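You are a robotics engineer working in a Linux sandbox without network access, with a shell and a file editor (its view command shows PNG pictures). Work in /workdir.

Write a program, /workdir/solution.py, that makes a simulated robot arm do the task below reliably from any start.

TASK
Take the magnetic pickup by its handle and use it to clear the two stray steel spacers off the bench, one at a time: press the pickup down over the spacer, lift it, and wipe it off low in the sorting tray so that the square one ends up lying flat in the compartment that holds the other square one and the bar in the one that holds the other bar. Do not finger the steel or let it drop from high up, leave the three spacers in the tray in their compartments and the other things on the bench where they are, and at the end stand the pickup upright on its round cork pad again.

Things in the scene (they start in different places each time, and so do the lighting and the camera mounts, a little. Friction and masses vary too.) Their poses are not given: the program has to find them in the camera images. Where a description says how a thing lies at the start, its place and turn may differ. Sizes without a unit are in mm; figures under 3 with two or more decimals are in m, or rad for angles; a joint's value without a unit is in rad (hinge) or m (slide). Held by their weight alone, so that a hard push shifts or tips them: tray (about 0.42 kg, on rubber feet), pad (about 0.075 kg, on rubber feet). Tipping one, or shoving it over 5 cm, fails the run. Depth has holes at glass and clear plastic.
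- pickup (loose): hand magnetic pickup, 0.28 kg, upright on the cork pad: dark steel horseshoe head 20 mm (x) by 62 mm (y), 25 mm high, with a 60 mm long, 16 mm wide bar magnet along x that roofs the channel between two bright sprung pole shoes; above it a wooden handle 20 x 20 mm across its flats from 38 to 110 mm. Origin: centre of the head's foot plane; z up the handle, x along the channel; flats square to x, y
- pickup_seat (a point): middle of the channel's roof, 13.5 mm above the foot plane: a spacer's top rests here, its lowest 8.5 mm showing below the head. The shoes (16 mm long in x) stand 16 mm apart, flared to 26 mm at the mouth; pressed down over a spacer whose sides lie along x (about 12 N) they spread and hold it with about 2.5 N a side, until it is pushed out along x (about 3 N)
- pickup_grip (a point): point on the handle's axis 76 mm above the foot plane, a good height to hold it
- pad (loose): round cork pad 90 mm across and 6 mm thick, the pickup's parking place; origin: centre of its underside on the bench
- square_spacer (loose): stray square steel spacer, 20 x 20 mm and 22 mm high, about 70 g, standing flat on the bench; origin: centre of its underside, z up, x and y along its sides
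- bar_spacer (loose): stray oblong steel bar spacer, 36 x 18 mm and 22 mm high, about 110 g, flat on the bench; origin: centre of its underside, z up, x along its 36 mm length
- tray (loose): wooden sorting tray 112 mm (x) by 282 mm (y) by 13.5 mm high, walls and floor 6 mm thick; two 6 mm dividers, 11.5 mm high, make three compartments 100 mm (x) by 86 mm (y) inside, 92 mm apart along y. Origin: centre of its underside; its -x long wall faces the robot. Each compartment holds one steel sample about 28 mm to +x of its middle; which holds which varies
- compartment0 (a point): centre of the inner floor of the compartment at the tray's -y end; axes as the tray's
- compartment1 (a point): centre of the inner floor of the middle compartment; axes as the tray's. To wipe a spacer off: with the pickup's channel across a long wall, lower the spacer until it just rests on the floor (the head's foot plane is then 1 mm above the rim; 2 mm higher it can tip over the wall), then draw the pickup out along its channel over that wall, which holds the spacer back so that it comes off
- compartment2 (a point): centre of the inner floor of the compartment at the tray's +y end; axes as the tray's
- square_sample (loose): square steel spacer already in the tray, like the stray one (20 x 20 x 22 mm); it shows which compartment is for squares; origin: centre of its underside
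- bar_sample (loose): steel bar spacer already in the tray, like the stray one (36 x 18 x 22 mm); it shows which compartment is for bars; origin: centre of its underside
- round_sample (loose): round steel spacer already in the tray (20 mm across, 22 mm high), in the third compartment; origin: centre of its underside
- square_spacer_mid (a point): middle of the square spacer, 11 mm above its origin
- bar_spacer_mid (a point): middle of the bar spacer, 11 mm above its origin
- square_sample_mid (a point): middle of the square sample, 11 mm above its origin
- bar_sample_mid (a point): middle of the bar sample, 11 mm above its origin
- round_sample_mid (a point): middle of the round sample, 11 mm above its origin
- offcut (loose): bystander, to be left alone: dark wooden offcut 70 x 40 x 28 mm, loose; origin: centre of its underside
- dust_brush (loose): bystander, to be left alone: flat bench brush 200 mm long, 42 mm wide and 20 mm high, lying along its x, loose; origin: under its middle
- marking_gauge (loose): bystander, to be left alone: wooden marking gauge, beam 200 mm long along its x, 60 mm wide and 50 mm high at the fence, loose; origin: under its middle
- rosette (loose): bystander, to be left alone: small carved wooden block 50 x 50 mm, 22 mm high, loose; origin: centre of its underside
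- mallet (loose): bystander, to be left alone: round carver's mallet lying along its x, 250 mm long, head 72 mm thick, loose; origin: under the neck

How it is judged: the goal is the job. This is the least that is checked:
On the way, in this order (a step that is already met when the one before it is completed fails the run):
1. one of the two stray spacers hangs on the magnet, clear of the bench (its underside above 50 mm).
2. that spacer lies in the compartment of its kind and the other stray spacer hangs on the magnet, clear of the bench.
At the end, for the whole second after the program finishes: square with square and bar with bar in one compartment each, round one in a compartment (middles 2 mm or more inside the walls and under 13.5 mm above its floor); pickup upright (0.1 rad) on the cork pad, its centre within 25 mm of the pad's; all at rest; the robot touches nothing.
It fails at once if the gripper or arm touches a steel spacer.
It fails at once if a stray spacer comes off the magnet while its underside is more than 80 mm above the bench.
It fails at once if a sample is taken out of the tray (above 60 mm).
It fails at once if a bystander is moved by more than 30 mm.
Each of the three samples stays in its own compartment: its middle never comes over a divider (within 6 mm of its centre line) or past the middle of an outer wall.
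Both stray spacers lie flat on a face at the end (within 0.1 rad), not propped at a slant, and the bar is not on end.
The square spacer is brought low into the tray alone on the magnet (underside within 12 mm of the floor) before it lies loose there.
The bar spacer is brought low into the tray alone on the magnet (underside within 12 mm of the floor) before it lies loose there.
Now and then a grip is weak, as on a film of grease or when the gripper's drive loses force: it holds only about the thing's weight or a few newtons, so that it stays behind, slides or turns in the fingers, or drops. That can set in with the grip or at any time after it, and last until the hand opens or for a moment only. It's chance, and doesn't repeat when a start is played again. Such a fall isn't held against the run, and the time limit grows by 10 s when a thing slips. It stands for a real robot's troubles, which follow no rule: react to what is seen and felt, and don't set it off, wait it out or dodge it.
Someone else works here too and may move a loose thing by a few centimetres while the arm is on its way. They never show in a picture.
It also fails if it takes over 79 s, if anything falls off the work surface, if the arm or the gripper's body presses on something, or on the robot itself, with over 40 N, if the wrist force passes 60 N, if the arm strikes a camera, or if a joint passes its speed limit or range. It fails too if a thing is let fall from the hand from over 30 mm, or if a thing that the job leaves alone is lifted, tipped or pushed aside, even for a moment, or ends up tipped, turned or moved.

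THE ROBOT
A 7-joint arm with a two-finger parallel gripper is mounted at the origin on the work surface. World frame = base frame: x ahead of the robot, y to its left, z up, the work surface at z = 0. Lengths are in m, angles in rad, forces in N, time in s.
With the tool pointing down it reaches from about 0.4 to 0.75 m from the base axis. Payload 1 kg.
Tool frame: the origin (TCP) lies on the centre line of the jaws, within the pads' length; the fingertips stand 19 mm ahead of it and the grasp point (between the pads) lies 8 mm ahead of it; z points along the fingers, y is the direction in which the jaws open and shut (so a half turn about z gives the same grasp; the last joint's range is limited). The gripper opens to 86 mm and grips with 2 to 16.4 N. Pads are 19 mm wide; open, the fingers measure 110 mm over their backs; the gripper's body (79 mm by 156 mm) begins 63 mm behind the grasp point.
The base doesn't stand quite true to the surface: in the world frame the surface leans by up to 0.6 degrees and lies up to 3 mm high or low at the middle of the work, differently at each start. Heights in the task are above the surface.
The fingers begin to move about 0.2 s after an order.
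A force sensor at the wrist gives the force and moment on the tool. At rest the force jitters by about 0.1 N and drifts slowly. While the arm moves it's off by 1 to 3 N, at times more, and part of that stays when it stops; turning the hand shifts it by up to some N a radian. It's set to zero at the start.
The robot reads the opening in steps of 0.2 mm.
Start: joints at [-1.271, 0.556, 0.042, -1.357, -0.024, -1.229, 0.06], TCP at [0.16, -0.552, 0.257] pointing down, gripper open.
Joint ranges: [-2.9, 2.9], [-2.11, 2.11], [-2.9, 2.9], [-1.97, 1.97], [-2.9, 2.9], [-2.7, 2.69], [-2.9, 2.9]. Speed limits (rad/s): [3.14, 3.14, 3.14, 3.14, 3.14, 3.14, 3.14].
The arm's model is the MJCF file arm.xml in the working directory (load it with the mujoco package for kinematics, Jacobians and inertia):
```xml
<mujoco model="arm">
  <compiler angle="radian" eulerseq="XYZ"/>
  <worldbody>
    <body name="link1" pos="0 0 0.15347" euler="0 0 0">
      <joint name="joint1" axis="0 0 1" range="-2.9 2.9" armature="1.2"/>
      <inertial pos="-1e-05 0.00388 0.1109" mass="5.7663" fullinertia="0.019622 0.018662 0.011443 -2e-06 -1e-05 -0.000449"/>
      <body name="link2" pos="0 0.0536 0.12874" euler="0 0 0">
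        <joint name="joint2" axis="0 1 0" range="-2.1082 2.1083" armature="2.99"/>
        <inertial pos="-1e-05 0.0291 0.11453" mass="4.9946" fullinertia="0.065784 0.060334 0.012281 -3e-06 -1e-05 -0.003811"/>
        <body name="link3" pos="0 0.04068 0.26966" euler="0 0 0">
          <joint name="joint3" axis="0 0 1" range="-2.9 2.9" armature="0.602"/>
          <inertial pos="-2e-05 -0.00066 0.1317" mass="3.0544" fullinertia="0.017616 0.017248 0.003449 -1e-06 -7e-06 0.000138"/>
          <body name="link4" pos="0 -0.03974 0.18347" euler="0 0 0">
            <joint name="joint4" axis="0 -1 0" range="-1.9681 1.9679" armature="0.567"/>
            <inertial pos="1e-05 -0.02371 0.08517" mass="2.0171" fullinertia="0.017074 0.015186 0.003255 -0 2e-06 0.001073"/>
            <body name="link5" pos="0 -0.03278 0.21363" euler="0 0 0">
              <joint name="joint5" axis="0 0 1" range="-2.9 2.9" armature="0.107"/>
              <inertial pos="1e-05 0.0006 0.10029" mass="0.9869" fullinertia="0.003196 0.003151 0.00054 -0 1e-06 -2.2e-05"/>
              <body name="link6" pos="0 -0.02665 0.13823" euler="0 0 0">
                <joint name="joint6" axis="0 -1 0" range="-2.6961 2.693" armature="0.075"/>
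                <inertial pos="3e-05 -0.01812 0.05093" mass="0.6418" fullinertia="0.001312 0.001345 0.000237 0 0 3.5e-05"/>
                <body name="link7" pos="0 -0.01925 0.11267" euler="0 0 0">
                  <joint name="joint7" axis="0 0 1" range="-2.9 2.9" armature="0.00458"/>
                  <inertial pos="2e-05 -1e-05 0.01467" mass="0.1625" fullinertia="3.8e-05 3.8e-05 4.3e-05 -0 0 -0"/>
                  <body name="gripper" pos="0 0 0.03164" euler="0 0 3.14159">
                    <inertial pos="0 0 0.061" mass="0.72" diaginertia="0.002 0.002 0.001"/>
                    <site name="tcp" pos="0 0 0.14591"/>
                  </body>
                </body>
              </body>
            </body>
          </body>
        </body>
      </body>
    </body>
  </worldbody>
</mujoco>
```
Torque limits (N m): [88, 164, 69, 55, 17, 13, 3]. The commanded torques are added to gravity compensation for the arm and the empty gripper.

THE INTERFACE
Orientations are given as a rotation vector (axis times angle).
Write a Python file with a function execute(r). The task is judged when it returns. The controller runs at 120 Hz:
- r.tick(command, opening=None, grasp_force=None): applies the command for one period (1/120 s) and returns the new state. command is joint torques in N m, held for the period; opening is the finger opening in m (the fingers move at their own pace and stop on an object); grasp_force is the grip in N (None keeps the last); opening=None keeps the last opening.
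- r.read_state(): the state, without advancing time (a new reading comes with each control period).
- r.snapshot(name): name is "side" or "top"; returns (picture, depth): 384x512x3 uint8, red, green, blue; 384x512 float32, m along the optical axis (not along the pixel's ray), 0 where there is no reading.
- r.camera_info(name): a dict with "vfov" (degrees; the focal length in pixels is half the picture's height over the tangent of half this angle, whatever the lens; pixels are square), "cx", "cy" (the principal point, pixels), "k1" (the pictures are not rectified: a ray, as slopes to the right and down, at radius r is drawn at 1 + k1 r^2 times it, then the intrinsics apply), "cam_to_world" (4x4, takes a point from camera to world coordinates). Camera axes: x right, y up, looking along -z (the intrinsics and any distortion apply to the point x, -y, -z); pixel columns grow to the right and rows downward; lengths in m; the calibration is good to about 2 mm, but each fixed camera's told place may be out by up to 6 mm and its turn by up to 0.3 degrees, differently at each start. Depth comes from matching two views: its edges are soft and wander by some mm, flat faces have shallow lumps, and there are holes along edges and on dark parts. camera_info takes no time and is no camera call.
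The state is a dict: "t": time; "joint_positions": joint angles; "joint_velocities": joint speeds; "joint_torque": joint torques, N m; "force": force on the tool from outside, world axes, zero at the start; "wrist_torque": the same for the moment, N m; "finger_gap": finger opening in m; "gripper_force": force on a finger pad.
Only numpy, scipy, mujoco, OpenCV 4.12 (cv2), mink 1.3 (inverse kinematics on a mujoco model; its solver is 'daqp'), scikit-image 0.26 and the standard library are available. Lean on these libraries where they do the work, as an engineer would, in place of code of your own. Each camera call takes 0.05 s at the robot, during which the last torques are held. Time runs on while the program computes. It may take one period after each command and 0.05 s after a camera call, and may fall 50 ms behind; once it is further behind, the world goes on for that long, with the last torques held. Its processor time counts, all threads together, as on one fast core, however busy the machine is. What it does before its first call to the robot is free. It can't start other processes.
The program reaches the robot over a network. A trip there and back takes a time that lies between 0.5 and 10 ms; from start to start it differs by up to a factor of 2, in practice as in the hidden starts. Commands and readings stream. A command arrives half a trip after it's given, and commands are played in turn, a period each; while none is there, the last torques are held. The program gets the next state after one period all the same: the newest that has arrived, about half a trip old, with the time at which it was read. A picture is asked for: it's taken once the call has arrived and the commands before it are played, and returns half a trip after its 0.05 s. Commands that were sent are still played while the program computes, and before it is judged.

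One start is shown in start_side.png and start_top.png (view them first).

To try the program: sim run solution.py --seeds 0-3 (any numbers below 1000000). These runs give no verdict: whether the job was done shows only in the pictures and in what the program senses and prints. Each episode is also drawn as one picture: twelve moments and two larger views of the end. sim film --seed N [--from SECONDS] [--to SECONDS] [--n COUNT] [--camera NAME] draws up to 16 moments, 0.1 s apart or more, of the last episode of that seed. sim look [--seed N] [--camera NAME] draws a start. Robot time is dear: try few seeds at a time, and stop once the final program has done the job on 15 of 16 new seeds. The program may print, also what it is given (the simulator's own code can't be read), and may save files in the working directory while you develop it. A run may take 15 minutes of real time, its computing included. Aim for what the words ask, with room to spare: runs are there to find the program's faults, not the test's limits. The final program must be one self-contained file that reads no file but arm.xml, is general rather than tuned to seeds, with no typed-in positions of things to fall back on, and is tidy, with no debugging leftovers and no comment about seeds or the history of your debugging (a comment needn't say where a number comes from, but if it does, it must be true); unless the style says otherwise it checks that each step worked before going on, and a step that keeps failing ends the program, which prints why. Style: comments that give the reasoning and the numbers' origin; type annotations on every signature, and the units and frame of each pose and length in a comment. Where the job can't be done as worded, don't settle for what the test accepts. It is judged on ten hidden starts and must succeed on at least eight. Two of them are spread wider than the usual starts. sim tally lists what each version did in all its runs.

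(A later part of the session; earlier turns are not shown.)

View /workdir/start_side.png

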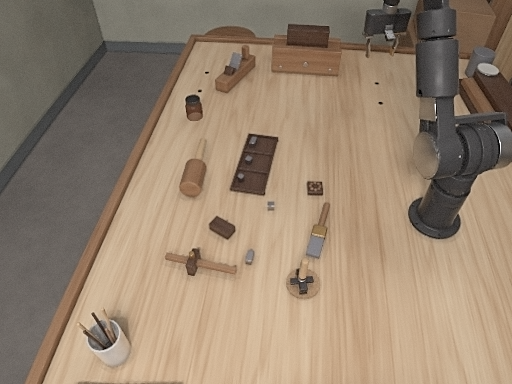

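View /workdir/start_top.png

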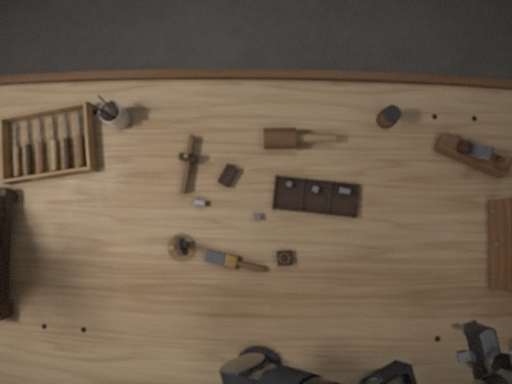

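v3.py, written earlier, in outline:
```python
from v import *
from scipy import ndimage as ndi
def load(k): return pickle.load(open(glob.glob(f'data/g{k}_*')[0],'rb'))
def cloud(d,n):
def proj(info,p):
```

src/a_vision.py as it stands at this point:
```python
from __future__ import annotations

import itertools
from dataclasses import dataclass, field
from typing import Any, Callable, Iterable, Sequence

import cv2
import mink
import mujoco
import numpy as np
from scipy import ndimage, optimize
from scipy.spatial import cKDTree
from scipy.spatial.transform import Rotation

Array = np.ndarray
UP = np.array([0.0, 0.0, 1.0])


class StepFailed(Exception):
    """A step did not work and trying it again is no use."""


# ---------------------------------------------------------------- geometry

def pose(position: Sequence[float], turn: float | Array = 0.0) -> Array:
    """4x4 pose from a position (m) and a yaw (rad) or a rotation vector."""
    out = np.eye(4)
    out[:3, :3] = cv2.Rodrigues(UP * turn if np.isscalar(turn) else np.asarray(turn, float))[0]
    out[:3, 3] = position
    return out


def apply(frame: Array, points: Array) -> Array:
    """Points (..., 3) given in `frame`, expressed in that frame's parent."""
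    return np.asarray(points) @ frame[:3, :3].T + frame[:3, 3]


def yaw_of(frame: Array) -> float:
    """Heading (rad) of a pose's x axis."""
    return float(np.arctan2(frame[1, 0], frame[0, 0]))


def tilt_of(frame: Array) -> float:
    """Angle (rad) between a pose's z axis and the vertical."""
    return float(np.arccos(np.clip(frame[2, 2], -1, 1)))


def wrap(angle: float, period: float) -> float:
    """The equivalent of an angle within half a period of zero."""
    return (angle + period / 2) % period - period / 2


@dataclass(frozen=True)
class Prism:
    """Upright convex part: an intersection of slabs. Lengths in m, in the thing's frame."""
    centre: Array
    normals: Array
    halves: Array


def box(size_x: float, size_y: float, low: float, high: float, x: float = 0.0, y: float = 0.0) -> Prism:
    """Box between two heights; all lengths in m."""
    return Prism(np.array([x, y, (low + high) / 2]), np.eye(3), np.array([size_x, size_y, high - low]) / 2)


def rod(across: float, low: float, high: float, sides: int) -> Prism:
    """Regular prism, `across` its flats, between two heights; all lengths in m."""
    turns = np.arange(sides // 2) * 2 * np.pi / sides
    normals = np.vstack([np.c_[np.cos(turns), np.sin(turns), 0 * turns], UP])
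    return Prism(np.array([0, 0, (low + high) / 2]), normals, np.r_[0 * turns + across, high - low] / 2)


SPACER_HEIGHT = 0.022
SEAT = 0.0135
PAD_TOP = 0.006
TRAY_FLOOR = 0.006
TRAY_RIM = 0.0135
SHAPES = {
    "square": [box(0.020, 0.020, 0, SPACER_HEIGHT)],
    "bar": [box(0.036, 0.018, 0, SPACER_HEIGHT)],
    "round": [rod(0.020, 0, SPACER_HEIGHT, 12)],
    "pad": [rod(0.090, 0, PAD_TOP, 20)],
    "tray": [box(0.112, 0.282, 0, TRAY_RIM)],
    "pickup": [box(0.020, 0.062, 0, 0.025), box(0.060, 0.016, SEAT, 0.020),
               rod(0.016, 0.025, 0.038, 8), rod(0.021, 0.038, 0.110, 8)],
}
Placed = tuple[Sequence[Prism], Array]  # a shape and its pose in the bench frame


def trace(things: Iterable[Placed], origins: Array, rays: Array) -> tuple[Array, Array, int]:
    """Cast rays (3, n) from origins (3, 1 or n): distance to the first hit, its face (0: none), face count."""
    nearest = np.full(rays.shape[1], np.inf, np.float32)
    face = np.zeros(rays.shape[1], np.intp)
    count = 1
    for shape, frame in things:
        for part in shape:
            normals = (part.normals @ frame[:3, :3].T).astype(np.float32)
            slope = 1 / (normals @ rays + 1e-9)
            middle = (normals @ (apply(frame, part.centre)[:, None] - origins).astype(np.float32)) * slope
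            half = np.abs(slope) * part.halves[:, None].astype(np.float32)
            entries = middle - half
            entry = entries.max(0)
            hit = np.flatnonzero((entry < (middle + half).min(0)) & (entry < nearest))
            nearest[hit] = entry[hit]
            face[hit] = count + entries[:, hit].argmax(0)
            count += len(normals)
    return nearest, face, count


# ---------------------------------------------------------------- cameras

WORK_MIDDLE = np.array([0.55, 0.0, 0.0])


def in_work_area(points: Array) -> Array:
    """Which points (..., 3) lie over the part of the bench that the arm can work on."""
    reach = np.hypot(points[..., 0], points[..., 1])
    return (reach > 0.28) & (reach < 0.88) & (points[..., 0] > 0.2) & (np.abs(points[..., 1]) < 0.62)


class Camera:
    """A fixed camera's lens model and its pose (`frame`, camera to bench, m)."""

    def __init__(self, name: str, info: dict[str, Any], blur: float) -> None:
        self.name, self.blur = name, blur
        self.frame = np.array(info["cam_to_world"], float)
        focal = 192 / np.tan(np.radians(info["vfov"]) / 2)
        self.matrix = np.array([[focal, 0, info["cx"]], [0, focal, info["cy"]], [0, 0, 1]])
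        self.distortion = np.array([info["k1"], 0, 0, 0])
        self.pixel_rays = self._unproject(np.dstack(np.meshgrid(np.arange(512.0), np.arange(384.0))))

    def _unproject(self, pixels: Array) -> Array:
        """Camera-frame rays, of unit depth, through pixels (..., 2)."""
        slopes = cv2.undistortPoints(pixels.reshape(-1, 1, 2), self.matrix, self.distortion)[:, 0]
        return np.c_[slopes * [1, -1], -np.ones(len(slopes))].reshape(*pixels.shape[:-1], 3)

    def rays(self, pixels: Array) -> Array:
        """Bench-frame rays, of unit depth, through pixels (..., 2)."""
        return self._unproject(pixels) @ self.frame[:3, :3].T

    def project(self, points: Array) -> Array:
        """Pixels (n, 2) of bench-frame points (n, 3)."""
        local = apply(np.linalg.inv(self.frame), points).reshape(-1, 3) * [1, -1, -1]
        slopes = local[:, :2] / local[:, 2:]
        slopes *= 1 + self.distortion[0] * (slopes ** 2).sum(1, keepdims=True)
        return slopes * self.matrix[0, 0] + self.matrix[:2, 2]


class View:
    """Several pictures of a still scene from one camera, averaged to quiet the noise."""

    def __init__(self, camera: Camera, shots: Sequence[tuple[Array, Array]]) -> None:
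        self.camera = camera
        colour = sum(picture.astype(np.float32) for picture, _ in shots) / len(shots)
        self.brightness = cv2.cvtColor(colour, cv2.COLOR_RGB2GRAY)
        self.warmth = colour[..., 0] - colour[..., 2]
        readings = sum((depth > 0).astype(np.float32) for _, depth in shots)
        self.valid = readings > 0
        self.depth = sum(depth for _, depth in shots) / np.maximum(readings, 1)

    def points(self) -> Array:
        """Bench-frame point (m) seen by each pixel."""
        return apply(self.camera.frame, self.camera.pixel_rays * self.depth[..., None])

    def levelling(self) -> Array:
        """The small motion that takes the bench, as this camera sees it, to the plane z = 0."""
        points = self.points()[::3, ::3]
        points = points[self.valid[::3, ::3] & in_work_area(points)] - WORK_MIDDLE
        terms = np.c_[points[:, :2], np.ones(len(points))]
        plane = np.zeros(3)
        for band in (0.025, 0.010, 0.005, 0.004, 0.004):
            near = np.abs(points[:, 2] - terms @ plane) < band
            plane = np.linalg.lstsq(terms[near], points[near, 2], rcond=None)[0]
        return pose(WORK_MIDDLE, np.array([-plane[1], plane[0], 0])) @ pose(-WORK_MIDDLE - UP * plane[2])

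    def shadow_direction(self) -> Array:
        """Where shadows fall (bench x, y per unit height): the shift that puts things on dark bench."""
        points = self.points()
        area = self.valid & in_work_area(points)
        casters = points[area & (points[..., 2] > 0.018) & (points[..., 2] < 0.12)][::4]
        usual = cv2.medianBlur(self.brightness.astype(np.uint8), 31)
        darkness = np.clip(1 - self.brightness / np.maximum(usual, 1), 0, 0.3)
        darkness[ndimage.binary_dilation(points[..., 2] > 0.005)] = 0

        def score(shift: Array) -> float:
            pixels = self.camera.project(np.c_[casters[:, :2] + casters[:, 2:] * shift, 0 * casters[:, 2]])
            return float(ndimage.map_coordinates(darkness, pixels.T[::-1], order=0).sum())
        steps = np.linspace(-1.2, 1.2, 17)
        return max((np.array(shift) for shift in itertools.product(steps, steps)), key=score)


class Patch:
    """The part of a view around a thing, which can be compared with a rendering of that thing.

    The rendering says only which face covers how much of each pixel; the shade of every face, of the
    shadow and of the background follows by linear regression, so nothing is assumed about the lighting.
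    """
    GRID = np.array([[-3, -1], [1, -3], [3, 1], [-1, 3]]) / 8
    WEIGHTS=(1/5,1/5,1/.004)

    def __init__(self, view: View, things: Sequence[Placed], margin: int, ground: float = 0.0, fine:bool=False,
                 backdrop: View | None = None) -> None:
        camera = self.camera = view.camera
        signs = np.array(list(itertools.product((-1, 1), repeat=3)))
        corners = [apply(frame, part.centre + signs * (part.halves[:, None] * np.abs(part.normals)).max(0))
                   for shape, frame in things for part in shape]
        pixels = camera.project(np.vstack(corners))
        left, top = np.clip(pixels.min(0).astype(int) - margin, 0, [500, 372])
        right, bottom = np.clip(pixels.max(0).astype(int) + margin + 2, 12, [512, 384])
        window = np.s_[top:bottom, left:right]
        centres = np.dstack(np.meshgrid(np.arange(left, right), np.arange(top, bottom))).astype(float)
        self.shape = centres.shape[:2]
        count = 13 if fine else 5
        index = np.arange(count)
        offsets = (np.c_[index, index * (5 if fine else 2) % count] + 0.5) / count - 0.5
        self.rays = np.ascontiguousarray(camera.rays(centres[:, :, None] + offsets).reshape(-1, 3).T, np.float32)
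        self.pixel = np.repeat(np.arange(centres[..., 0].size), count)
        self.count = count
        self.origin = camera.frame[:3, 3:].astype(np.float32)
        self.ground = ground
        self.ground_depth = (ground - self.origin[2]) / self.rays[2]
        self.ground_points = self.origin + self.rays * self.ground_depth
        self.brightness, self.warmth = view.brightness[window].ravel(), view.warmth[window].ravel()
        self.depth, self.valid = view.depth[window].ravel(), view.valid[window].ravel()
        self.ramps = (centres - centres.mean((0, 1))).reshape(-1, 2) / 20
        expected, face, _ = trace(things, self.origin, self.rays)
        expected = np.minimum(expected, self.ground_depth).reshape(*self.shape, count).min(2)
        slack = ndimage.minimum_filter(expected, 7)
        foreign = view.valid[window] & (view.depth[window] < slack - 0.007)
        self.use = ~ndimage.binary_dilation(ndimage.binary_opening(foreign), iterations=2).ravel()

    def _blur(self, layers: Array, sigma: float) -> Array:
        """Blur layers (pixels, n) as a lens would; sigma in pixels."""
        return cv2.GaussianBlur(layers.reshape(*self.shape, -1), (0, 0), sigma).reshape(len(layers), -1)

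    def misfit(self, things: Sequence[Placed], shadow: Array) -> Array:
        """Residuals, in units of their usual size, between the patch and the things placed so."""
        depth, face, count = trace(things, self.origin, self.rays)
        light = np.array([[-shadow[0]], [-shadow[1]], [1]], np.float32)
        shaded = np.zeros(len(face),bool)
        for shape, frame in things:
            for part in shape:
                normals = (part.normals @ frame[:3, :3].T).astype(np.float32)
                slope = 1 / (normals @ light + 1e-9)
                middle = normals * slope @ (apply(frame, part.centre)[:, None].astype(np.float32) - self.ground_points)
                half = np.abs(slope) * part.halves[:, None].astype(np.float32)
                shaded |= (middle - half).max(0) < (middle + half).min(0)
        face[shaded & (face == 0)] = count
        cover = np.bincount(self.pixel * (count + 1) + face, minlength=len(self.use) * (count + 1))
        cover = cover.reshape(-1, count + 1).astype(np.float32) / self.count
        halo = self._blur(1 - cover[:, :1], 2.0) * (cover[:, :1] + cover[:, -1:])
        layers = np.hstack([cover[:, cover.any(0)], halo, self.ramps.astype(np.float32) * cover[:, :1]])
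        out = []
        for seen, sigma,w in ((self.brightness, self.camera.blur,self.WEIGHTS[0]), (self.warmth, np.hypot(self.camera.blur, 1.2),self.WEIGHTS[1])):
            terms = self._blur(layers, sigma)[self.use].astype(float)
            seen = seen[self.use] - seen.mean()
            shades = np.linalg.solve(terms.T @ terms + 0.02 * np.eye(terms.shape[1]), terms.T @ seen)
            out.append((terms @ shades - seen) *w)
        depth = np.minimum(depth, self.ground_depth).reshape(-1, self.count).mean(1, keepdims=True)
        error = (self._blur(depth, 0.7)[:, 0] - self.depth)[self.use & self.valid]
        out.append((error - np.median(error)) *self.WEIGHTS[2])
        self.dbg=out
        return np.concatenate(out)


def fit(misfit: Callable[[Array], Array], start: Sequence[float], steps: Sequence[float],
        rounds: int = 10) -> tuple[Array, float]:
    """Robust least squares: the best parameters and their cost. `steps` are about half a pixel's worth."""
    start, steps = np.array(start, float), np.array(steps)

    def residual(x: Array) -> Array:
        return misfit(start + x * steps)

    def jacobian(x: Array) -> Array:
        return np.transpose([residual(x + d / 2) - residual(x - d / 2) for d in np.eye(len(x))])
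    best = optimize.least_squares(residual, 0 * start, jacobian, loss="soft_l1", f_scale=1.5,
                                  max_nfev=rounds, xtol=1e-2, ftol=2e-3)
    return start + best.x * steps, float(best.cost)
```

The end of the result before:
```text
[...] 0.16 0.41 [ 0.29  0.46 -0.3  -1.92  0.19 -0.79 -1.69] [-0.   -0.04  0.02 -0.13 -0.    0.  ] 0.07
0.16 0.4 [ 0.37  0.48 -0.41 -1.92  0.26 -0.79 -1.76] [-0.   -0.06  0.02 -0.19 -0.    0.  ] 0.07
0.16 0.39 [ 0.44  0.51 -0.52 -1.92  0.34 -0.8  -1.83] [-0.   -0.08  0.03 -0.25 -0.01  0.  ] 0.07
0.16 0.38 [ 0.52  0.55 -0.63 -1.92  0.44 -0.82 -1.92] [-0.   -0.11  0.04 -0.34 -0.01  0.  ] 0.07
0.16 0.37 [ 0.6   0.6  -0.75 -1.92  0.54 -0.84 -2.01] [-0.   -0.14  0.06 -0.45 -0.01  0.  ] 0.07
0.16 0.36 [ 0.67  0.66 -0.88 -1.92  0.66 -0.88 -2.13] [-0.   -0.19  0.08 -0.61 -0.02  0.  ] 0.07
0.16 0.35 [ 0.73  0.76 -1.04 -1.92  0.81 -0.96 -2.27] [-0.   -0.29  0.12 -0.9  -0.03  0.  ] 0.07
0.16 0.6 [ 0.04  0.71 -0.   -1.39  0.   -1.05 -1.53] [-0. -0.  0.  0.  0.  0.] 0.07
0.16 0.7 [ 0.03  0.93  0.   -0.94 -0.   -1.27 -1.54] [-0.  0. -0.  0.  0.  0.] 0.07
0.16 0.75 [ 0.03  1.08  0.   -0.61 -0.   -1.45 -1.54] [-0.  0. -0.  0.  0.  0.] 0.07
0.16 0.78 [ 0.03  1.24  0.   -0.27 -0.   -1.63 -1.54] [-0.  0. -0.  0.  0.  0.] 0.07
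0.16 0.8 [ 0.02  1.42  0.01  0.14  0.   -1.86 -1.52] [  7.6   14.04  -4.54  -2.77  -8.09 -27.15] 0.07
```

```bash
cd /workdir; python - <<'E'
s=open('src/a_vision.py').read()
s=s[:s.index('class View:')]
s+='''class View:
    """Several pictures of a still scene from one camera, averaged to quiet the noise."""

    def __init__(self, camera: Camera, shots: Sequence[tuple[Array, Array]]) -> None:
        self.camera = camera
        colour = sum(picture.astype(np.float32) for picture, _ in shots) / len(shots)
        self.brightness = cv2.cvtColor(colour, cv2.COLOR_RGB2GRAY)
        self.warmth = colour[..., 0] - colour[..., 2]  # wood is red, steel is grey
        readings = sum((depth > 0).astype(np.float32) for _, depth in shots)
        self.valid = readings > 0
        self.depth = sum(depth for _, depth in shots) / np.maximum(readings, 1)

    def points(self) -> Array:
        """Bench-frame point (m) seen by each pixel; where depth has a hole, the camera's own place."""
        return apply(self.camera.frame, self.camera.pixel_rays * cv2.medianBlur(self.depth, 3)[..., None])

    def levelling(self) -> Array:
        """The small rigid motion that takes the bench, as this camera sees it, to the plane z = 0."""
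        points = self.points()[::3, ::3]
        points = points[in_work_area(points)] - WORK_MIDDLE
        terms = np.c_[points[:, :2], np.ones(len(points))]
        plane = np.zeros(3)
        for band in (0.025, 0.010, 0.005, 0.004, 0.004):  # m; narrows until only bare bench is left
            near = np.abs(points[:, 2] - terms @ plane) < band
            plane = np.linalg.lstsq(terms[near], points[near, 2], rcond=None)[0]
        return pose(WORK_MIDDLE, np.array([-plane[1], plane[0], 0])) @ pose(-WORK_MIDDLE - UP * plane[2])

    def shadow_direction(self) -> Array:
        """Where shadows fall (bench x, y per unit of height): the shift that puts things on dark bench."""
        points = self.points()
        casters = points[in_work_area(points) & (points[..., 2] > 0.018) & (points[..., 2] < 0.12)][::4]
        usual = cv2.medianBlur(self.brightness.astype(np.uint8), 31)
        darkness = np.clip(1 - self.brightness / np.maximum(usual, 1), 0, 0.3)
        darkness[ndimage.binary_dilation(points[..., 2] > 0.005)] = 0

        def score(shift: Array) -> float:
            pixels = self.camera.project(np.c_[casters[:, :2] + casters[:, 2:] * shift, 0 * casters[:, 2]])
            return float(ndimage.map_coordinates(darkness, pixels.T[::-1], order=0).sum())
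        steps = np.linspace(-1.0, 1.0, 15)
        return max((np.array(shift) for shift in itertools.product(steps, steps)), key=score)

    def evidence(self, thing: Placed) -> tuple[int, int]:
        """How many pixels show the thing where it is said to be, and how many see through it."""
        window, centres = self.camera.window([thing], 2)
        rays = self.camera.rays(centres).reshape(-1, 3).T.astype(np.float32)
        depth = trace([thing], self.camera.frame[:3, 3:], rays)[0].reshape(centres.shape[:2])
        inner = ndimage.binary_erosion(np.isfinite(depth)) & self.valid[window]  # depth edges are soft
        inner &= self.camera.frame[2, 3] + rays[2].reshape(depth.shape) * depth > 0.015  # unlike bare bench
        error = (self.depth[window] - depth)[inner]
        return int((np.abs(error) <= 0.009).sum()), int((error > 0.009).sum())


class Patch:
    """The part of a view around a thing, to be compared with renderings of that thing.

    A rendering says only which face covers how much of each pixel. The shade of every face, of the
    shadow and of the background follows by linear regression, so no lighting model is needed.
    """

    def __init__(self, view: View, extent: Sequence[Placed], margin: int, things: Sequence[Placed] = (),
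                 ground: float = 0.0, backdrop: View | None = None, hiders: Sequence[Placed] = (),
                 depth_noise: float = 0.008) -> None:
        """Cut out `extent` and `margin` pixels more.

        Pixels nearer than `extent`, `things` and the background, or behind `hiders`, are left out. The
        background is flat at height `ground` (m), or else is what `backdrop` shows. `depth_noise` (m) is
        well above the true noise as a rule: depth outlines wander by some mm, colour outlines don't.
        """
        camera = self.camera = view.camera
        window, centres = camera.window(extent, margin)
        self.size, self.depth_noise = centres.shape[:2], depth_noise
        # Rays per pixel, on a skew lattice so that no edge lines up with them; fewer in large patches.
        self.count, skew = (13, 5) if centres[..., 0].size < 900 else (5, 2)
        index = np.arange(self.count)
        offsets = (np.c_[index, index * skew % self.count] + 0.5) / self.count - 0.5
        self.rays = np.ascontiguousarray(camera.rays(centres[:, :, None] + offsets).reshape(-1, 3).T, np.float32)
        self.pixel = np.repeat(np.arange(centres[..., 0].size), self.count)
        self.origin = camera.frame[:3, 3:].astype(np.float32)
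        self.ground_depth = (ground - self.origin[2]) / self.rays[2]
        self.ground_points = self.origin + self.rays * self.ground_depth
        self.brightness, self.warmth = view.brightness[window].ravel(), view.warmth[window].ravel()
        self.depth, self.valid = view.depth[window].ravel(), view.valid[window].ravel()
        self.textures = (centres - centres.mean((0, 1))).reshape(-1, 2) / 20
        if backdrop is not None:
            known = np.repeat(backdrop.valid[window].ravel(), self.count)
            self.ground_depth[known] = np.repeat(backdrop.depth[window].ravel(), self.count)[known]
            self.textures = np.c_[self.textures, backdrop.brightness[window].ravel() / 100,
                                  backdrop.warmth[window].ravel() / 50]
        expected = np.minimum(trace([*extent, *things], self.origin, self.rays)[0], self.ground_depth)
        expected = ndimage.minimum_filter(expected.reshape(*self.size, -1).min(2), 7)
        foreign = ndimage.binary_opening(view.valid[window] & (view.depth[window] < expected - 0.009))
        foreign |= trace(hiders, self.origin, self.rays)[1].reshape(*self.size, -1).any(2)
        self.use = ~ndimage.binary_dilation(foreign, iterations=2).ravel()

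    def _blur(self, layers: Array, sigma: float) -> Array:
        """Blur layers (pixels, n) as the camera does; sigma in pixels."""
        return cv2.GaussianBlur(layers.reshape(*self.size, -1), (0, 0), sigma).reshape(len(layers), -1)

    def misfit(self, things: Sequence[Placed], shadow: Array | None) -> Array:
        """Residuals, in units of their usual size, between the patch and the things placed so."""
        depth, face, count = trace(things, self.origin, self.rays)
        if shadow is not None:
            to_light = np.array([[-shadow[0]], [-shadow[1]], [1]], np.float32)
            face[(face == 0) & np.isfinite(trace(things, self.ground_points, to_light, False)[0])] = count
        cover = np.bincount(self.pixel * (count + 1) + face, minlength=len(self.use) * (count + 1))
        cover = cover.reshape(-1, count + 1).astype(np.float32) / self.count
        background = cover[:, :1] + cover[:, -1:]
        soft_shade = self._blur(1 - cover[:, :1], 2.0) * background
        layers = np.hstack([cover[:, cover.any(0)], soft_shade, self.textures.astype(np.float32) * background])
        residuals = []
        # The pictures carry colour about 1.2 pixels more blurred than brightness.
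        for seen, sigma in ((self.brightness, self.camera.blur), (self.warmth, np.hypot(self.camera.blur, 1.2))):
            terms = self._blur(layers, sigma)[self.use].astype(float)
            seen = seen[self.use] - seen.mean()
            shades = np.linalg.solve(terms.T @ terms + 0.02 * np.eye(terms.shape[1]), terms.T @ seen)
            residuals.append((terms @ shades - seen) / 5)  # wood grain makes about 5 grey levels
        depth = np.minimum(depth, self.ground_depth).reshape(-1, self.count).mean(1, keepdims=True)
        error = (self._blur(depth, 0.7)[:, 0] - self.depth)[self.use & self.valid]
        return np.concatenate([*residuals, error / self.depth_noise])


def fit(misfit: Callable[[Array], Array], start: Sequence[float], steps: Sequence[float],
        rounds: int = 8) -> tuple[Array, float]:
    """Robust least squares: the best parameters and their cost. `steps` are a third of a pixel's worth."""
    start, steps = np.array(start, float), np.array(steps)

    def residual(x: Array) -> Array:
        return misfit(start + x * steps)

    def jacobian(x: Array) -> Array:
        return np.transpose([residual(x + d / 2) - residual(x - d / 2) for d in np.eye(len(x))])
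    best = optimize.least_squares(residual, 0 * start, jacobian, loss="soft_l1", f_scale=1.5,
                                  max_nfev=rounds, xtol=1e-2, ftol=2e-3)
    return start + best.x * steps, float(best.cost)


# ---------------------------------------------------------------- finding things

@dataclass
class Blob:
    """A small raised spot: its middle (bench frame, m) and its length and width (m)."""
    middle: Array
    length: float
    width: float
    warmth: float


def blobs(view: View, low: float, high: float) -> list[Blob]:
    """Spots no longer than 55 mm that rise above height `low` and end below `high` (m)."""
    points = view.points()
    labels = ndimage.label((points[..., 2] > low) & (points[..., 2] < high + 0.03) & in_work_area(points))[0]
    bench = in_work_area(points) & (np.abs(points[..., 2]) < 0.003)
    bench_warmth = np.median(view.warmth[bench] / view.brightness[bench])
    found = []
    for number, window in enumerate(ndimage.find_objects(labels), 1):
        inside = labels[window] == number
        spot = points[window][inside]
        if len(spot) < 8 or spot[:, 2].max() > high:
            continue
        sides = cv2.minAreaRect(spot[:, :2].astype(np.float32))[1]
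        warmth = np.median(view.warmth[window][inside] / view.brightness[window][inside]) / bench_warmth
        if max(sides) < 0.055:
            found.append(Blob(spot.mean(0), max(sides), min(sides), float(warmth)))
    return found


def steel_blobs(view: View) -> list[Blob]:
    """Spots as high as a spacer on the bench or in the tray, and greyer than wood."""
    return [blob for blob in blobs(view, 0.0165, 0.036) if blob.warmth < 0.85]


def fit_spacer(view: View, kind: str, near: Array, shadow: Array, ground: float = 0.0) -> tuple[Array, float]:
    """Bench-frame pose of a spacer that stands at height `ground` (m) near a point, and the fit's cost."""
    patch = Patch(view, [([rod(0.040, 0, SPACER_HEIGHT, 8)], pose([*near[:2], ground]))], 2, ground=ground)

    def misfit(x: Array) -> Array:
        return patch.misfit([(SHAPES[kind], pose([x[0], x[1], ground], x[2]))], x[3:])
    yaws = np.radians({"square": (0, 30, 60), "bar": (0, 45, 90, 135), "round": (0,)}[kind])
    x, cost = min((fit(misfit, [*near[:2], yaw, *shadow], [0.001, 0.001, 0.08, 0.08, 0.08]) for yaw in yaws),
                  key=lambda result: result[1])
    return pose([x[0], x[1], ground], x[2]), cost


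def match_flat(view: View, kind: str, yaws: Iterable[float], near: Array | None = None) -> Array:
    """Bench-frame pose of the tray or the pad, to about 4 mm, by sliding its outline over a plan view."""
    cell = 0.004
    span = [(0.25, 0.85), (-0.6, 0.6)] if near is None else [(v - 0.24, v + 0.24) for v in near[:2]]
    grid = np.dstack(np.meshgrid(*(np.arange(*ends, cell) for ends in span), [0.007], indexing="ij"))
    pixels = view.camera.project(grid.reshape(-1, 3)).T[::-1]
    height, brightness = (ndimage.map_coordinates(image, pixels, order=1, cval=1).reshape(grid.shape[:2])
                          for image in (view.points()[..., 2], view.brightness))
    if kind == "tray":  # dark wood, about half as bright as the bench
        votes = np.clip((0.68 - brightness / np.median(brightness[height < 0.003])) / 0.15, -1, 1)
        votes = np.where(height < 0.017, np.minimum(votes, height / 0.002), 0).clip(-1, 1)
    else:  # cork is close to the bench in colour, so only its height tells
        votes = np.where(height < 0.011, height / PAD_TOP * 2 - 1, 0).clip(-1, 1)
    part = SHAPES[kind][0]
    offsets = np.dstack(np.meshgrid(*[np.arange(-42, 43) * cell] * 2, part.centre[2], indexing="ij"))
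    best = (-np.inf, np.eye(4))
    for yaw in yaws:
        local = offsets @ pose(UP, yaw)[:3, :3] - part.centre
        outside = (np.abs(local @ part.normals.T) - part.halves)[..., np.abs(part.normals[:, 2]) < 0.5].max(2)
        kernel = np.where(outside < 0, 1.0, np.where(outside < 0.012, -1.0, 0.0))  # the thing, ringed by bench
        score = cv2.filter2D(votes.astype(np.float32), -1, kernel, borderType=cv2.BORDER_CONSTANT)
        if near is not None:
            score[np.linalg.norm(grid[..., :2] - near[:2], axis=2) > MOVED_AT_MOST] = -np.inf
        peak = np.unravel_index(score.argmax(), score.shape)
        if score[peak] > best[0]:
            best = (score[peak], pose([*grid[peak][:2], 0], yaw))
    if best[0] < 0.25 * (kernel > 0).sum():
        raise StepFailed(f"the {kind} is not to be seen")
    return best[1]


def find_tray(view: View, shadow: Array, last: Array | None = None) -> Array:
    """Bench-frame pose of the tray, looked for everywhere or around its last pose."""
    if last is None:
        rough = match_flat(view, "tray", np.radians(np.arange(-60, 61, 3)))
    else:
        rough = match_flat(view, "tray", yaw_of(last) + np.radians(np.arange(-24, 25, 3)), last[:3, 3])
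    patch = Patch(view, [(SHAPES["tray"], rough)], 5, depth_noise=np.inf)  # a solid box: right in outline only
    x = fit(lambda x: patch.misfit([(SHAPES["tray"], pose([x[0], x[1], 0], x[2]))], shadow * 0.7),
            [*rough[:2, 3], yaw_of(rough)], [0.001, 0.001, 0.01], 6)[0]
    return pose([x[0], x[1], 0], x[2])


def fit_parked_pickup(view: View, near: Array, pad: Array, shadow: Array, yaws: Iterable[float]) -> Array:
    """Bench-frame pose of the pickup standing on the pad (a pose) near a point."""
    start = pose([*near[:2], PAD_TOP])
    patch = Patch(view, [([rod(0.066, 0, 0.030, 8)], start)], 1, [(SHAPES["pickup"], start)],
                  ground=PAD_TOP, depth_noise=0.004)

    def misfit(x: Array) -> Array:
        return patch.misfit([(SHAPES["pickup"], pose([x[0], x[1], PAD_TOP], x[2])), (SHAPES["pad"], pad)], shadow * 0.7)
    x = min((fit(misfit, [*near[:2], yaw], [0.001, 0.001, 0.04]) for yaw in yaws), key=lambda result: result[1])[0]
    return pose([x[0], x[1], PAD_TOP], x[2])
'''
s=s.replace('''        return slopes * self.matrix[0, 0] + self.matrix[:2, 2]
''','''        return slopes * self.matrix[0, 0] + self.matrix[:2, 2]

    def window(self, things: Sequence[Placed], margin: int) -> tuple[tuple[slice, slice], Array]:
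        """The rows and columns that hold the things and `margin` pixels more, and those pixels' centres."""
        signs = np.array(list(itertools.product((-1, 1), repeat=3)))
        pixels = self.project(np.vstack([
            apply(frame, part.centre + signs * (part.halves[:, None] * np.abs(part.normals)).max(0))
            for shape, frame in things for part in shape]))
        left, top = np.clip(pixels.min(0).astype(int) - margin, 0, [500, 372])
        right, bottom = np.clip(pixels.max(0).astype(int) + margin + 2, 12, [512, 384])
        centres = np.dstack(np.meshgrid(np.arange(left, right), np.arange(top, bottom))).astype(float)
        return np.s_[top:bottom, left:right], centres
''')
s=s.replace("rays: Array) -> tuple[Array, Array, int]:","rays: Array, label: bool = True) -> tuple[Array, Array, int]:")
s=s.replace("""    nearest = np.full(rays.shape[1], np.inf, np.float32)
    face = np.zeros(rays.shape[1], np.intp)""","""    nearest = np.full(max(rays.shape[1], origins.shape[1]), np.inf, np.float32)
    face = np.zeros(len(nearest), np.intp)""")
s=s.replace("            face[hit] = count + entries[:, hit].argmax(0)","            if label:\n                face[hit] = count + entries[:, hit].argmax(0)")
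s=s.replace("(apply(frame, part.centre)[:, None] - origins).astype(np.float32)","(apply(frame, part.centre).astype(np.float32)[:, None] - origins)")
s=s.replace("WORK_MIDDLE = np.array([0.55, 0.0, 0.0])","WORK_MIDDLE = np.array([0.55, 0.0, 0.0])\nMOVED_AT_MOST = 0.08")
open('src/a_vision.py','w').write(s)
E
cat > e2.py <<'E'
import sys,time;sys.path.insert(0,'src')
from a_vision import *
from v3 import load
np.set_printoptions(precision=1,suppress=True,linewidth=170)
R=[]
for k in range(12):
    d=load(k);V={}
    for n,b in(('top',1.0),('side',.4)):
        c=Camera(n,d['info'][n],b);V[n]=View(c,d[n][:4]);c.frame=V[n].levelling()@c.frame
    sh=V['top'].shadow_direction();print('==',k)
    T={};P={}
    for n in V:
        print(n,[(int(b.length*1e3),int(b.width*1e3),round(b.warmth,2)) for b in blobs(V[n],.0165,.036)])
        t0=time.process_time();T[n]=find_tray(V[n],sh,T.get('top'));t1=time.process_time()
        hb=blobs(V[n],.09,.13);pad=match_flat(V[n],'pad',[0],hb[0].middle);P[n]=fit_parked_pickup(V[n],hb[0].middle,pad,sh,np.radians([0,45,90,135]));t2=time.process_time()
        print('   handle',len(hb),(hb[0].middle-P[n][:3,3])*1e3,'pad',(pad-P[n])[:2,3]*1e3,'yaw %.1f'%np.degrees(yaw_of(P[n])),'t %.2f %.2f'%(t1-t0,t2-t1))
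    print('tray',(T['top']-T['side'])[:2,3]*1e3,np.degrees([yaw_of(T['top']),yaw_of(T['side'])]),'pick',(P['top']-P['side'])[:2,3]*1e3)
    t0=time.process_time()
    for b in steel_blobs(V['top']):
        loc=apply(np.linalg.inv(T['top']),b.middle);g=.006*(abs(loc[0])<.056 and abs(loc[1])<.141)
        r=[fit_spacer(V['top'],kk,b.middle,sh*.7,g) for kk in('square','bar','round')];c=np.array([x[1] for x in r]);s=''
        if not g:
            kk=('square','bar')[c[:2].argmin()];b2=min(steel_blobs(V['side']),key=lambda x:np.linalg.norm(x.middle-b.middle));p2=fit_spacer(V['side'],kk,b2.middle,sh*.7)[0];s=(r[c[:2].argmin()][0]-p2)[:2,3]*1e3,V['side'].evidence((SHAPES[kk],p2))
        print('   ',g,c,s)
    print(time.process_time()-t0)
E
OMP_NUM_THREADS=1 python e2.py
```

```text
== 0
top [(31, 14, 0.32), (23, 19, 0.13), (17, 16, 0.14), (40, 21, 0.12), (16, 13, 0.39), (44, 43, 1.36)]
   handle 1 [ -0.1  -3.  102. ] pad [-0.1 -3. ] yaw 137.6 t 0.19 0.25
side [(38, 18, 0.83), (25, 14, 0.43), (40, 13, 0.27), (40, 39, 1.62), (33, 14, 0.52), (12, 12, 0.46)]
   handle 1 [ -0.3   3.5 104.1] pad [-0.3 -4.5] yaw 138.9 t 0.09 0.36
tray [ 6.6 -0.1] [7.1 7.2] pick [8.5 1.3]
    0.0 [234.3  99.7 291.8] (array([7.4, 0.8]), (53, 6))
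    0.006 [128.3 531.3 142.4] 
    0.006 [278.8 713.5 255.1] 
    0.006 [465.3 389.2 502. ] 
    0.0 [ 66.1 206.1  85.5] (array([6.8, 1.8]), (32, 6))
1.453399895
== 1
top [(35, 20, 0.08), (17, 16, 0.15), (10, 10, 0.35), (19, 18, 0.13), (39, 39, 1.26), (29, 14, 0.23)]
   handle 1 [  0.5  -0.7 100.8] pad [0.5 7.3] yaw 5.7 t 0.16 0.22
side [(33, 22, 0.53), (19, 14, 0.54), (38, 21, 0.34), (19, 14, 0.58), (42, 39, 1.58), (16, 9, 1.61), (29, 15, 0.32)]
   handle 1 [ -1.2   3.1 101.7] pad [-1.2  7.1] yaw 2.2 t 0.09 0.20
tray [-1.  10.1] [-4.5 -4.7] pick [-3.3  9.6]
    0.006 [508.3 121.5 595.3] 
    0.006 [ 89.5 373.4  71.2] 
    0.0 [100.2 177.5 108.5] (array([-3.5,  8.9]), (28, 0))
    0.006 [ 68.9 364.3 106.2] 
    0.0 [377.6 193.1 472.6] (array([-3.7,  8.4]), (60, 2))
1.3088149599999999
== 2
top [(32, 19, 0.18), (17, 16, 0.27), (21, 19, 0.27), (28, 9, 0.42), (16, 16, 0.36), (44, 37, 1.41)]
   handle 1 [ -0.7  -0.7 102.9] pad [ 3.3 -0.7] yaw 152.8 t 0.16 0.31
side [(43, 19, 0.54), (29, 21, 0.76), (27, 13, 0.64), (36, 36, 1.71), (27, 15, 0.56), (20, 19, 0.58)]
   handle 1 [ -1.    2.4 101. ] pad [ 3.  -1.6] yaw 152.6 t 0.09 0.30
tray [-3.9 -7.5] [2.2 2.5] pick [-0.2 -3.4]
    0.006 [418.9 370.3 432.4] 
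    0.006 [473.2 559.  467.2] 
    0.006 [ 64.7 218.4  93. ] 
    0.0 [228.8 128.  256.3] (array([-2.7, -3. ]), (46, 5))
    0.0 [ 86.8 258.3 102.3] (array([-2.2, -3.7]), (48, 0))
1.4232875219999999
== 3
top [(41, 19, 0.15), (20, 20, 0.25), (23, 19, 0.16), (31, 17, 0.37), (16, 13, 0.33), (45, 42, 1.28)]
   handle 1 [ -0.5  -1.  103.6] pad [ 7.5 -5. ] yaw 158.7 t 0.19 0.26
side [(25, 20, 0.51), (14, 11, 0.85), (42, 19, 0.32), (30, 13, 0.57), (44, 36, 1.55), (20, 11, 0.35)]
   handle 1 [ -0.    2.8 101.1] pad [ 4.  -5.2] yaw -21.4 t 0.08 0.32
tray [-3.5 -4. ] [-10.5 -10.2] pick [ 0.4 -1.6]
    0.006 [468.9 338.3 499.5] 
    0.006 [465.9 538.1 475.1] 
    0.006 [108.  283.1 112.9] 
    0.0 [179.5  85.9 211.6] (array([-1.5, -1.4]), (48, 5))
    0.0 [105.3 357.1 105.8] (array([-1.1, -0.7]), (42, 1))
1.3394649560000005
== 4
top [(10, 10, 0.38), (36, 16, 0.14), (20, 20, 0.17), (17, 13, 0.17), (30, 14, 0.33), (44, 43, 1.24)]
   handle 1 [ -0.1  -2.4 103.5] pad [-4.1 -2.4] yaw -0.4 t 0.15 0.27
side [(23, 17, 0.71), (23, 23, 0.97), (39, 38, 1.37), (41, 18, 0.39), (16, 11, 0.46), (34, 16, 0.33)]
   handle 1 [  0.5   3.7 101.1] pad [-3.5  3.7] yaw 0.4 t 0.08 0.17
tray [-5.5  3. ] [2.2 2.8] pick [-2.4  3.6]
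    0.0 [ 89.9 156.6  95.4] (array([-2.3,  1.5]), (34, 3))
    0.006 [401.3 137.  449.1] 
    0.006 [ 87.3 334.5 131.9] 
    0.006 [119.5 413.5 104.7] 
    0.0 [274.  248.4 299.7] (array([-3. ,  1.9]), (75, 5))
1.4440842190000005
== 5
top [(13, 10, 0.44), (26, 16, 0.35), (16, 14, 0.24), (18, 18, 0.22), (34, 17, 0.18), (29, 25, 0.0), (43, 36, 1.21)]
   handle 1 [  2.8  -1.6 101.2] pad [-5.2  6.4] yaw 0.8 t 0.19 0.26
side [(52, 22, 0.41), (35, 23, 0.52), (17, 16, 0.61), (20, 19, 0.43), (37, 36, 1.46), (28, 12, 0.34)]
   handle 1 [  0.2   2.8 103.7] pad [-3.8  6.8] yaw 1.0 t 0.11 0.15
tray [ 1.  -4.1] [-9.1 -9.3] pick [ 2.2 -5.1]
    0.0 [ 98.1 205.7 103.3] (array([ 2.2, -3. ]), (22, 1))
    0.0 [280.  134.9 321.1] (array([ 3.6, -3.7]), (43, 10))
    0.006 [327.8 570.8 346.3] 
    0.006 [ 55.6 281.6  71.2] 
    0.006 [472.5 355.2 494.6] 
    0.0 [494.4 451.7 614.8] (array([-198.6,  122. ]), (43, 10))
1.8834143370000014
== 6
top [(17, 13, 0.27), (34, 20, 0.21), (13, 11, 0.38), (29, 12, 0.33), (21, 16, 0.22), (45, 43, 1.21)]
   handle 1 [-1.3  0.9 98.7] pad [-5.3  4.9] yaw 27.9 t 0.17 0.34
side [(24, 17, 0.62), (39, 17, 0.34), (29, 23, 0.48), (44, 36, 1.54), (35, 14, 0.48), (16, 16, 0.41), (15, 13, 0.13), (14, 6, 0.14)]
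   handle 1 [ -0.4   0.1 102.9] pad [-4.4  4.1] yaw 36.2 t 0.10 0.28
tray [-2.8 -6. ] [13.6 11.9] pick [ -5.2 -11.2]
    0.006 [152.8 362.  126.7] 
    0.006 [541.9 206.1 612.2] 
    0.0 [ 59.  201.6  73.2] (array([-2.3, -6.6]), (37, 0))
    0.0 [210.7  86.7 211.9] (array([-2.2, -7.7]), (53, 7))
    0.006 [ 31.  329.6  77.1] 
1.4915612859999996
== 7
top [(28, 15, 0.23), (14, 13, 0.42), (19, 14, 0.24), (16, 16, 0.2), (33, 16, 0.14), (40, 40, 1.26)]
   handle 1 [-0.6 -1.3 99.1] pad [-4.6 -1.3] yaw 160.9 t 0.19 0.30
side [(39, 14, 0.53), (23, 14, 0.58), (24, 20, 0.59), (19, 14, 0.59), (38, 36, 1.35), (31, 14, 0.4)]
   handle 1 [ -0.1   3.6 101.8] pad [-4.1 -0.4] yaw -14.1 t 0.07 0.31
tray [-2.9 -5.4] [-4.5 -4.3] pick [-3.5 -5.4]
    0.0 [296.4 145.3 361.6] (array([-2.9, -6.2]), (58, 4))
    0.0 [ 72.7 194.7  90.7] (array([-2.8, -7.6]), (28, 0))
    0.006 [487.1 701.1 463.1] 
    0.006 [ 48.3 306.4  72.3] 
    0.006 [717.3 465.  786.5] 
1.4269598880000025
== 8
top [(41, 18, 0.18), (19, 17, 0.18), (17, 16, 0.25), (14, 11, 0.34), (28, 14, 0.32), (43, 43, 1.46)]
   handle 1 [-1.2  0.9 99.3] pad [6.8 4.9] yaw 140.8 t 0.16 0.17
side [(34, 23, 0.73), (42, 17, 0.47), (20, 13, 0.49), (40, 39, 1.51), (35, 13, 0.47), (16, 15, 0.43)]
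   handle 1 [ -0.1   2.7 103.9] pad [3.9 2.7] yaw 145.0 t 0.09 0.31
tray [ 3.4 -4.7] [4.9 5.4] pick [ 5.3 -3.4]
    0.006 [575.8 353.6 613.1] 
    0.006 [ 79.  327.9  99.6] 
    0.006 [537.6 624.2 534.7] 
    0.0 [117.3 301.6 123.1] (array([ 6.2, -1.9]), (38, 1))
    0.0 [283.4 137.8 330. ] (array([ 4.9, -1.6]), (51, 1))
1.392594326000001
== 9
top [(17, 16, 0.17), (38, 19, 0.07), (30, 14, 0.25), (22, 20, 0.1), (16, 14, 0.22), (42, 42, 1.37)]
   handle 1 [  0.1  -0.7 100. ] pad [ 4.1 -0.7] yaw 160.0 t 0.14 0.29
side [(31, 23, 0.62), (26, 17, 0.63), (43, 17, 0.46), (20, 14, 0.46), (43, 38, 1.19), (32, 17, 0.28), (26, 19, 0.18)]
   handle 1 [  0.2   2.5 101.6] pad [4.2 2.5] yaw -17.8 t 0.08 0.23
tray [2.7 2.4] [8.6 8.5] pick [3.3 3.5]
    0.006 [195.1 555.8 182.7] 
    0.006 [647.3 188.8 752. ] 
    0.0 [142.1  71.8 151.4] (array([3.1, 4.1]), (68, 7))
    0.006 [434.3 949.3 479.7] 
    0.0 [ 61.1 295.   74.1] (array([3.3, 2.1]), (21, 4))
1.386555071
== 10
top [(14, 11, 0.35), (17, 16, 0.13), (17, 16, 0.13), (31, 16, 0.03), (26, 10, 0.27), (43, 40, 1.28)]
   handle 1 [ -1.5  -1.2 100.3] pad [ 2.5 -5.2] yaw -10.1 t 0.18 0.30
side [(48, 18, 0.65), (25, 17, 0.66), (24, 16, 0.56), (16, 13, 0.79), (38, 35, 1.44), (34, 18, 0.46)]
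   handle 1 [ -0.4   2.5 102.6] pad [ 3.6 -1.5] yaw -13.7 t 0.08 0.33
tray [  0.5 -10.6] [0.2 0.2] pick [ 1.7 -8.2]
    0.0 [ 97.1 178.1 102.7] (array([ 1.8, -9.8]), (16, 3))
    0.006 [478.2 657.5 553.4] 
    0.006 [133.3 471.5 124.2] 
    0.006 [408.4 155.6 481.7] 
    0.0 [198.9  77.8 246.7] (array([ 1.6, -6.9]), (61, 0))
1.3624367890000002
== 11
top [(16, 13, 0.21), (41, 16, 0.17), (20, 17, 0.19), (26, 10, 0.27), (13, 9, 0.35), (48, 39, 1.25)]
   handle 1 [ 0.1 -1.5 97.9] pad [-3.9 -1.5] yaw -2.7 t 0.19 0.22
side [(31, 22, 0.59), (53, 17, 0.49), (28, 16, 0.69), (47, 44, 1.36), (14, 13, 0.58), (32, 13, 0.35)]
   handle 1 [ -0.8   2.8 102.2] pad [-4.8 -1.2] yaw 3.2 t 0.10 0.22
tray [-12.2   2.6] [-7.8 -7.8] pick [-10.2  -2.2]
    0.006 [161.8 554.4 139.6] 
    0.006 [651.4 183.8 733.3] 
    0.006 [ 98.8 544.7 122. ] 
    0.0 [277.  106.7 321. ] (array([-11.3,   0.1]), (57, 1))
    0.0 [ 50.9 157.9  54.9] (array([-12.7,  -0.4]), (31, 5))
1.3372171639999983
```

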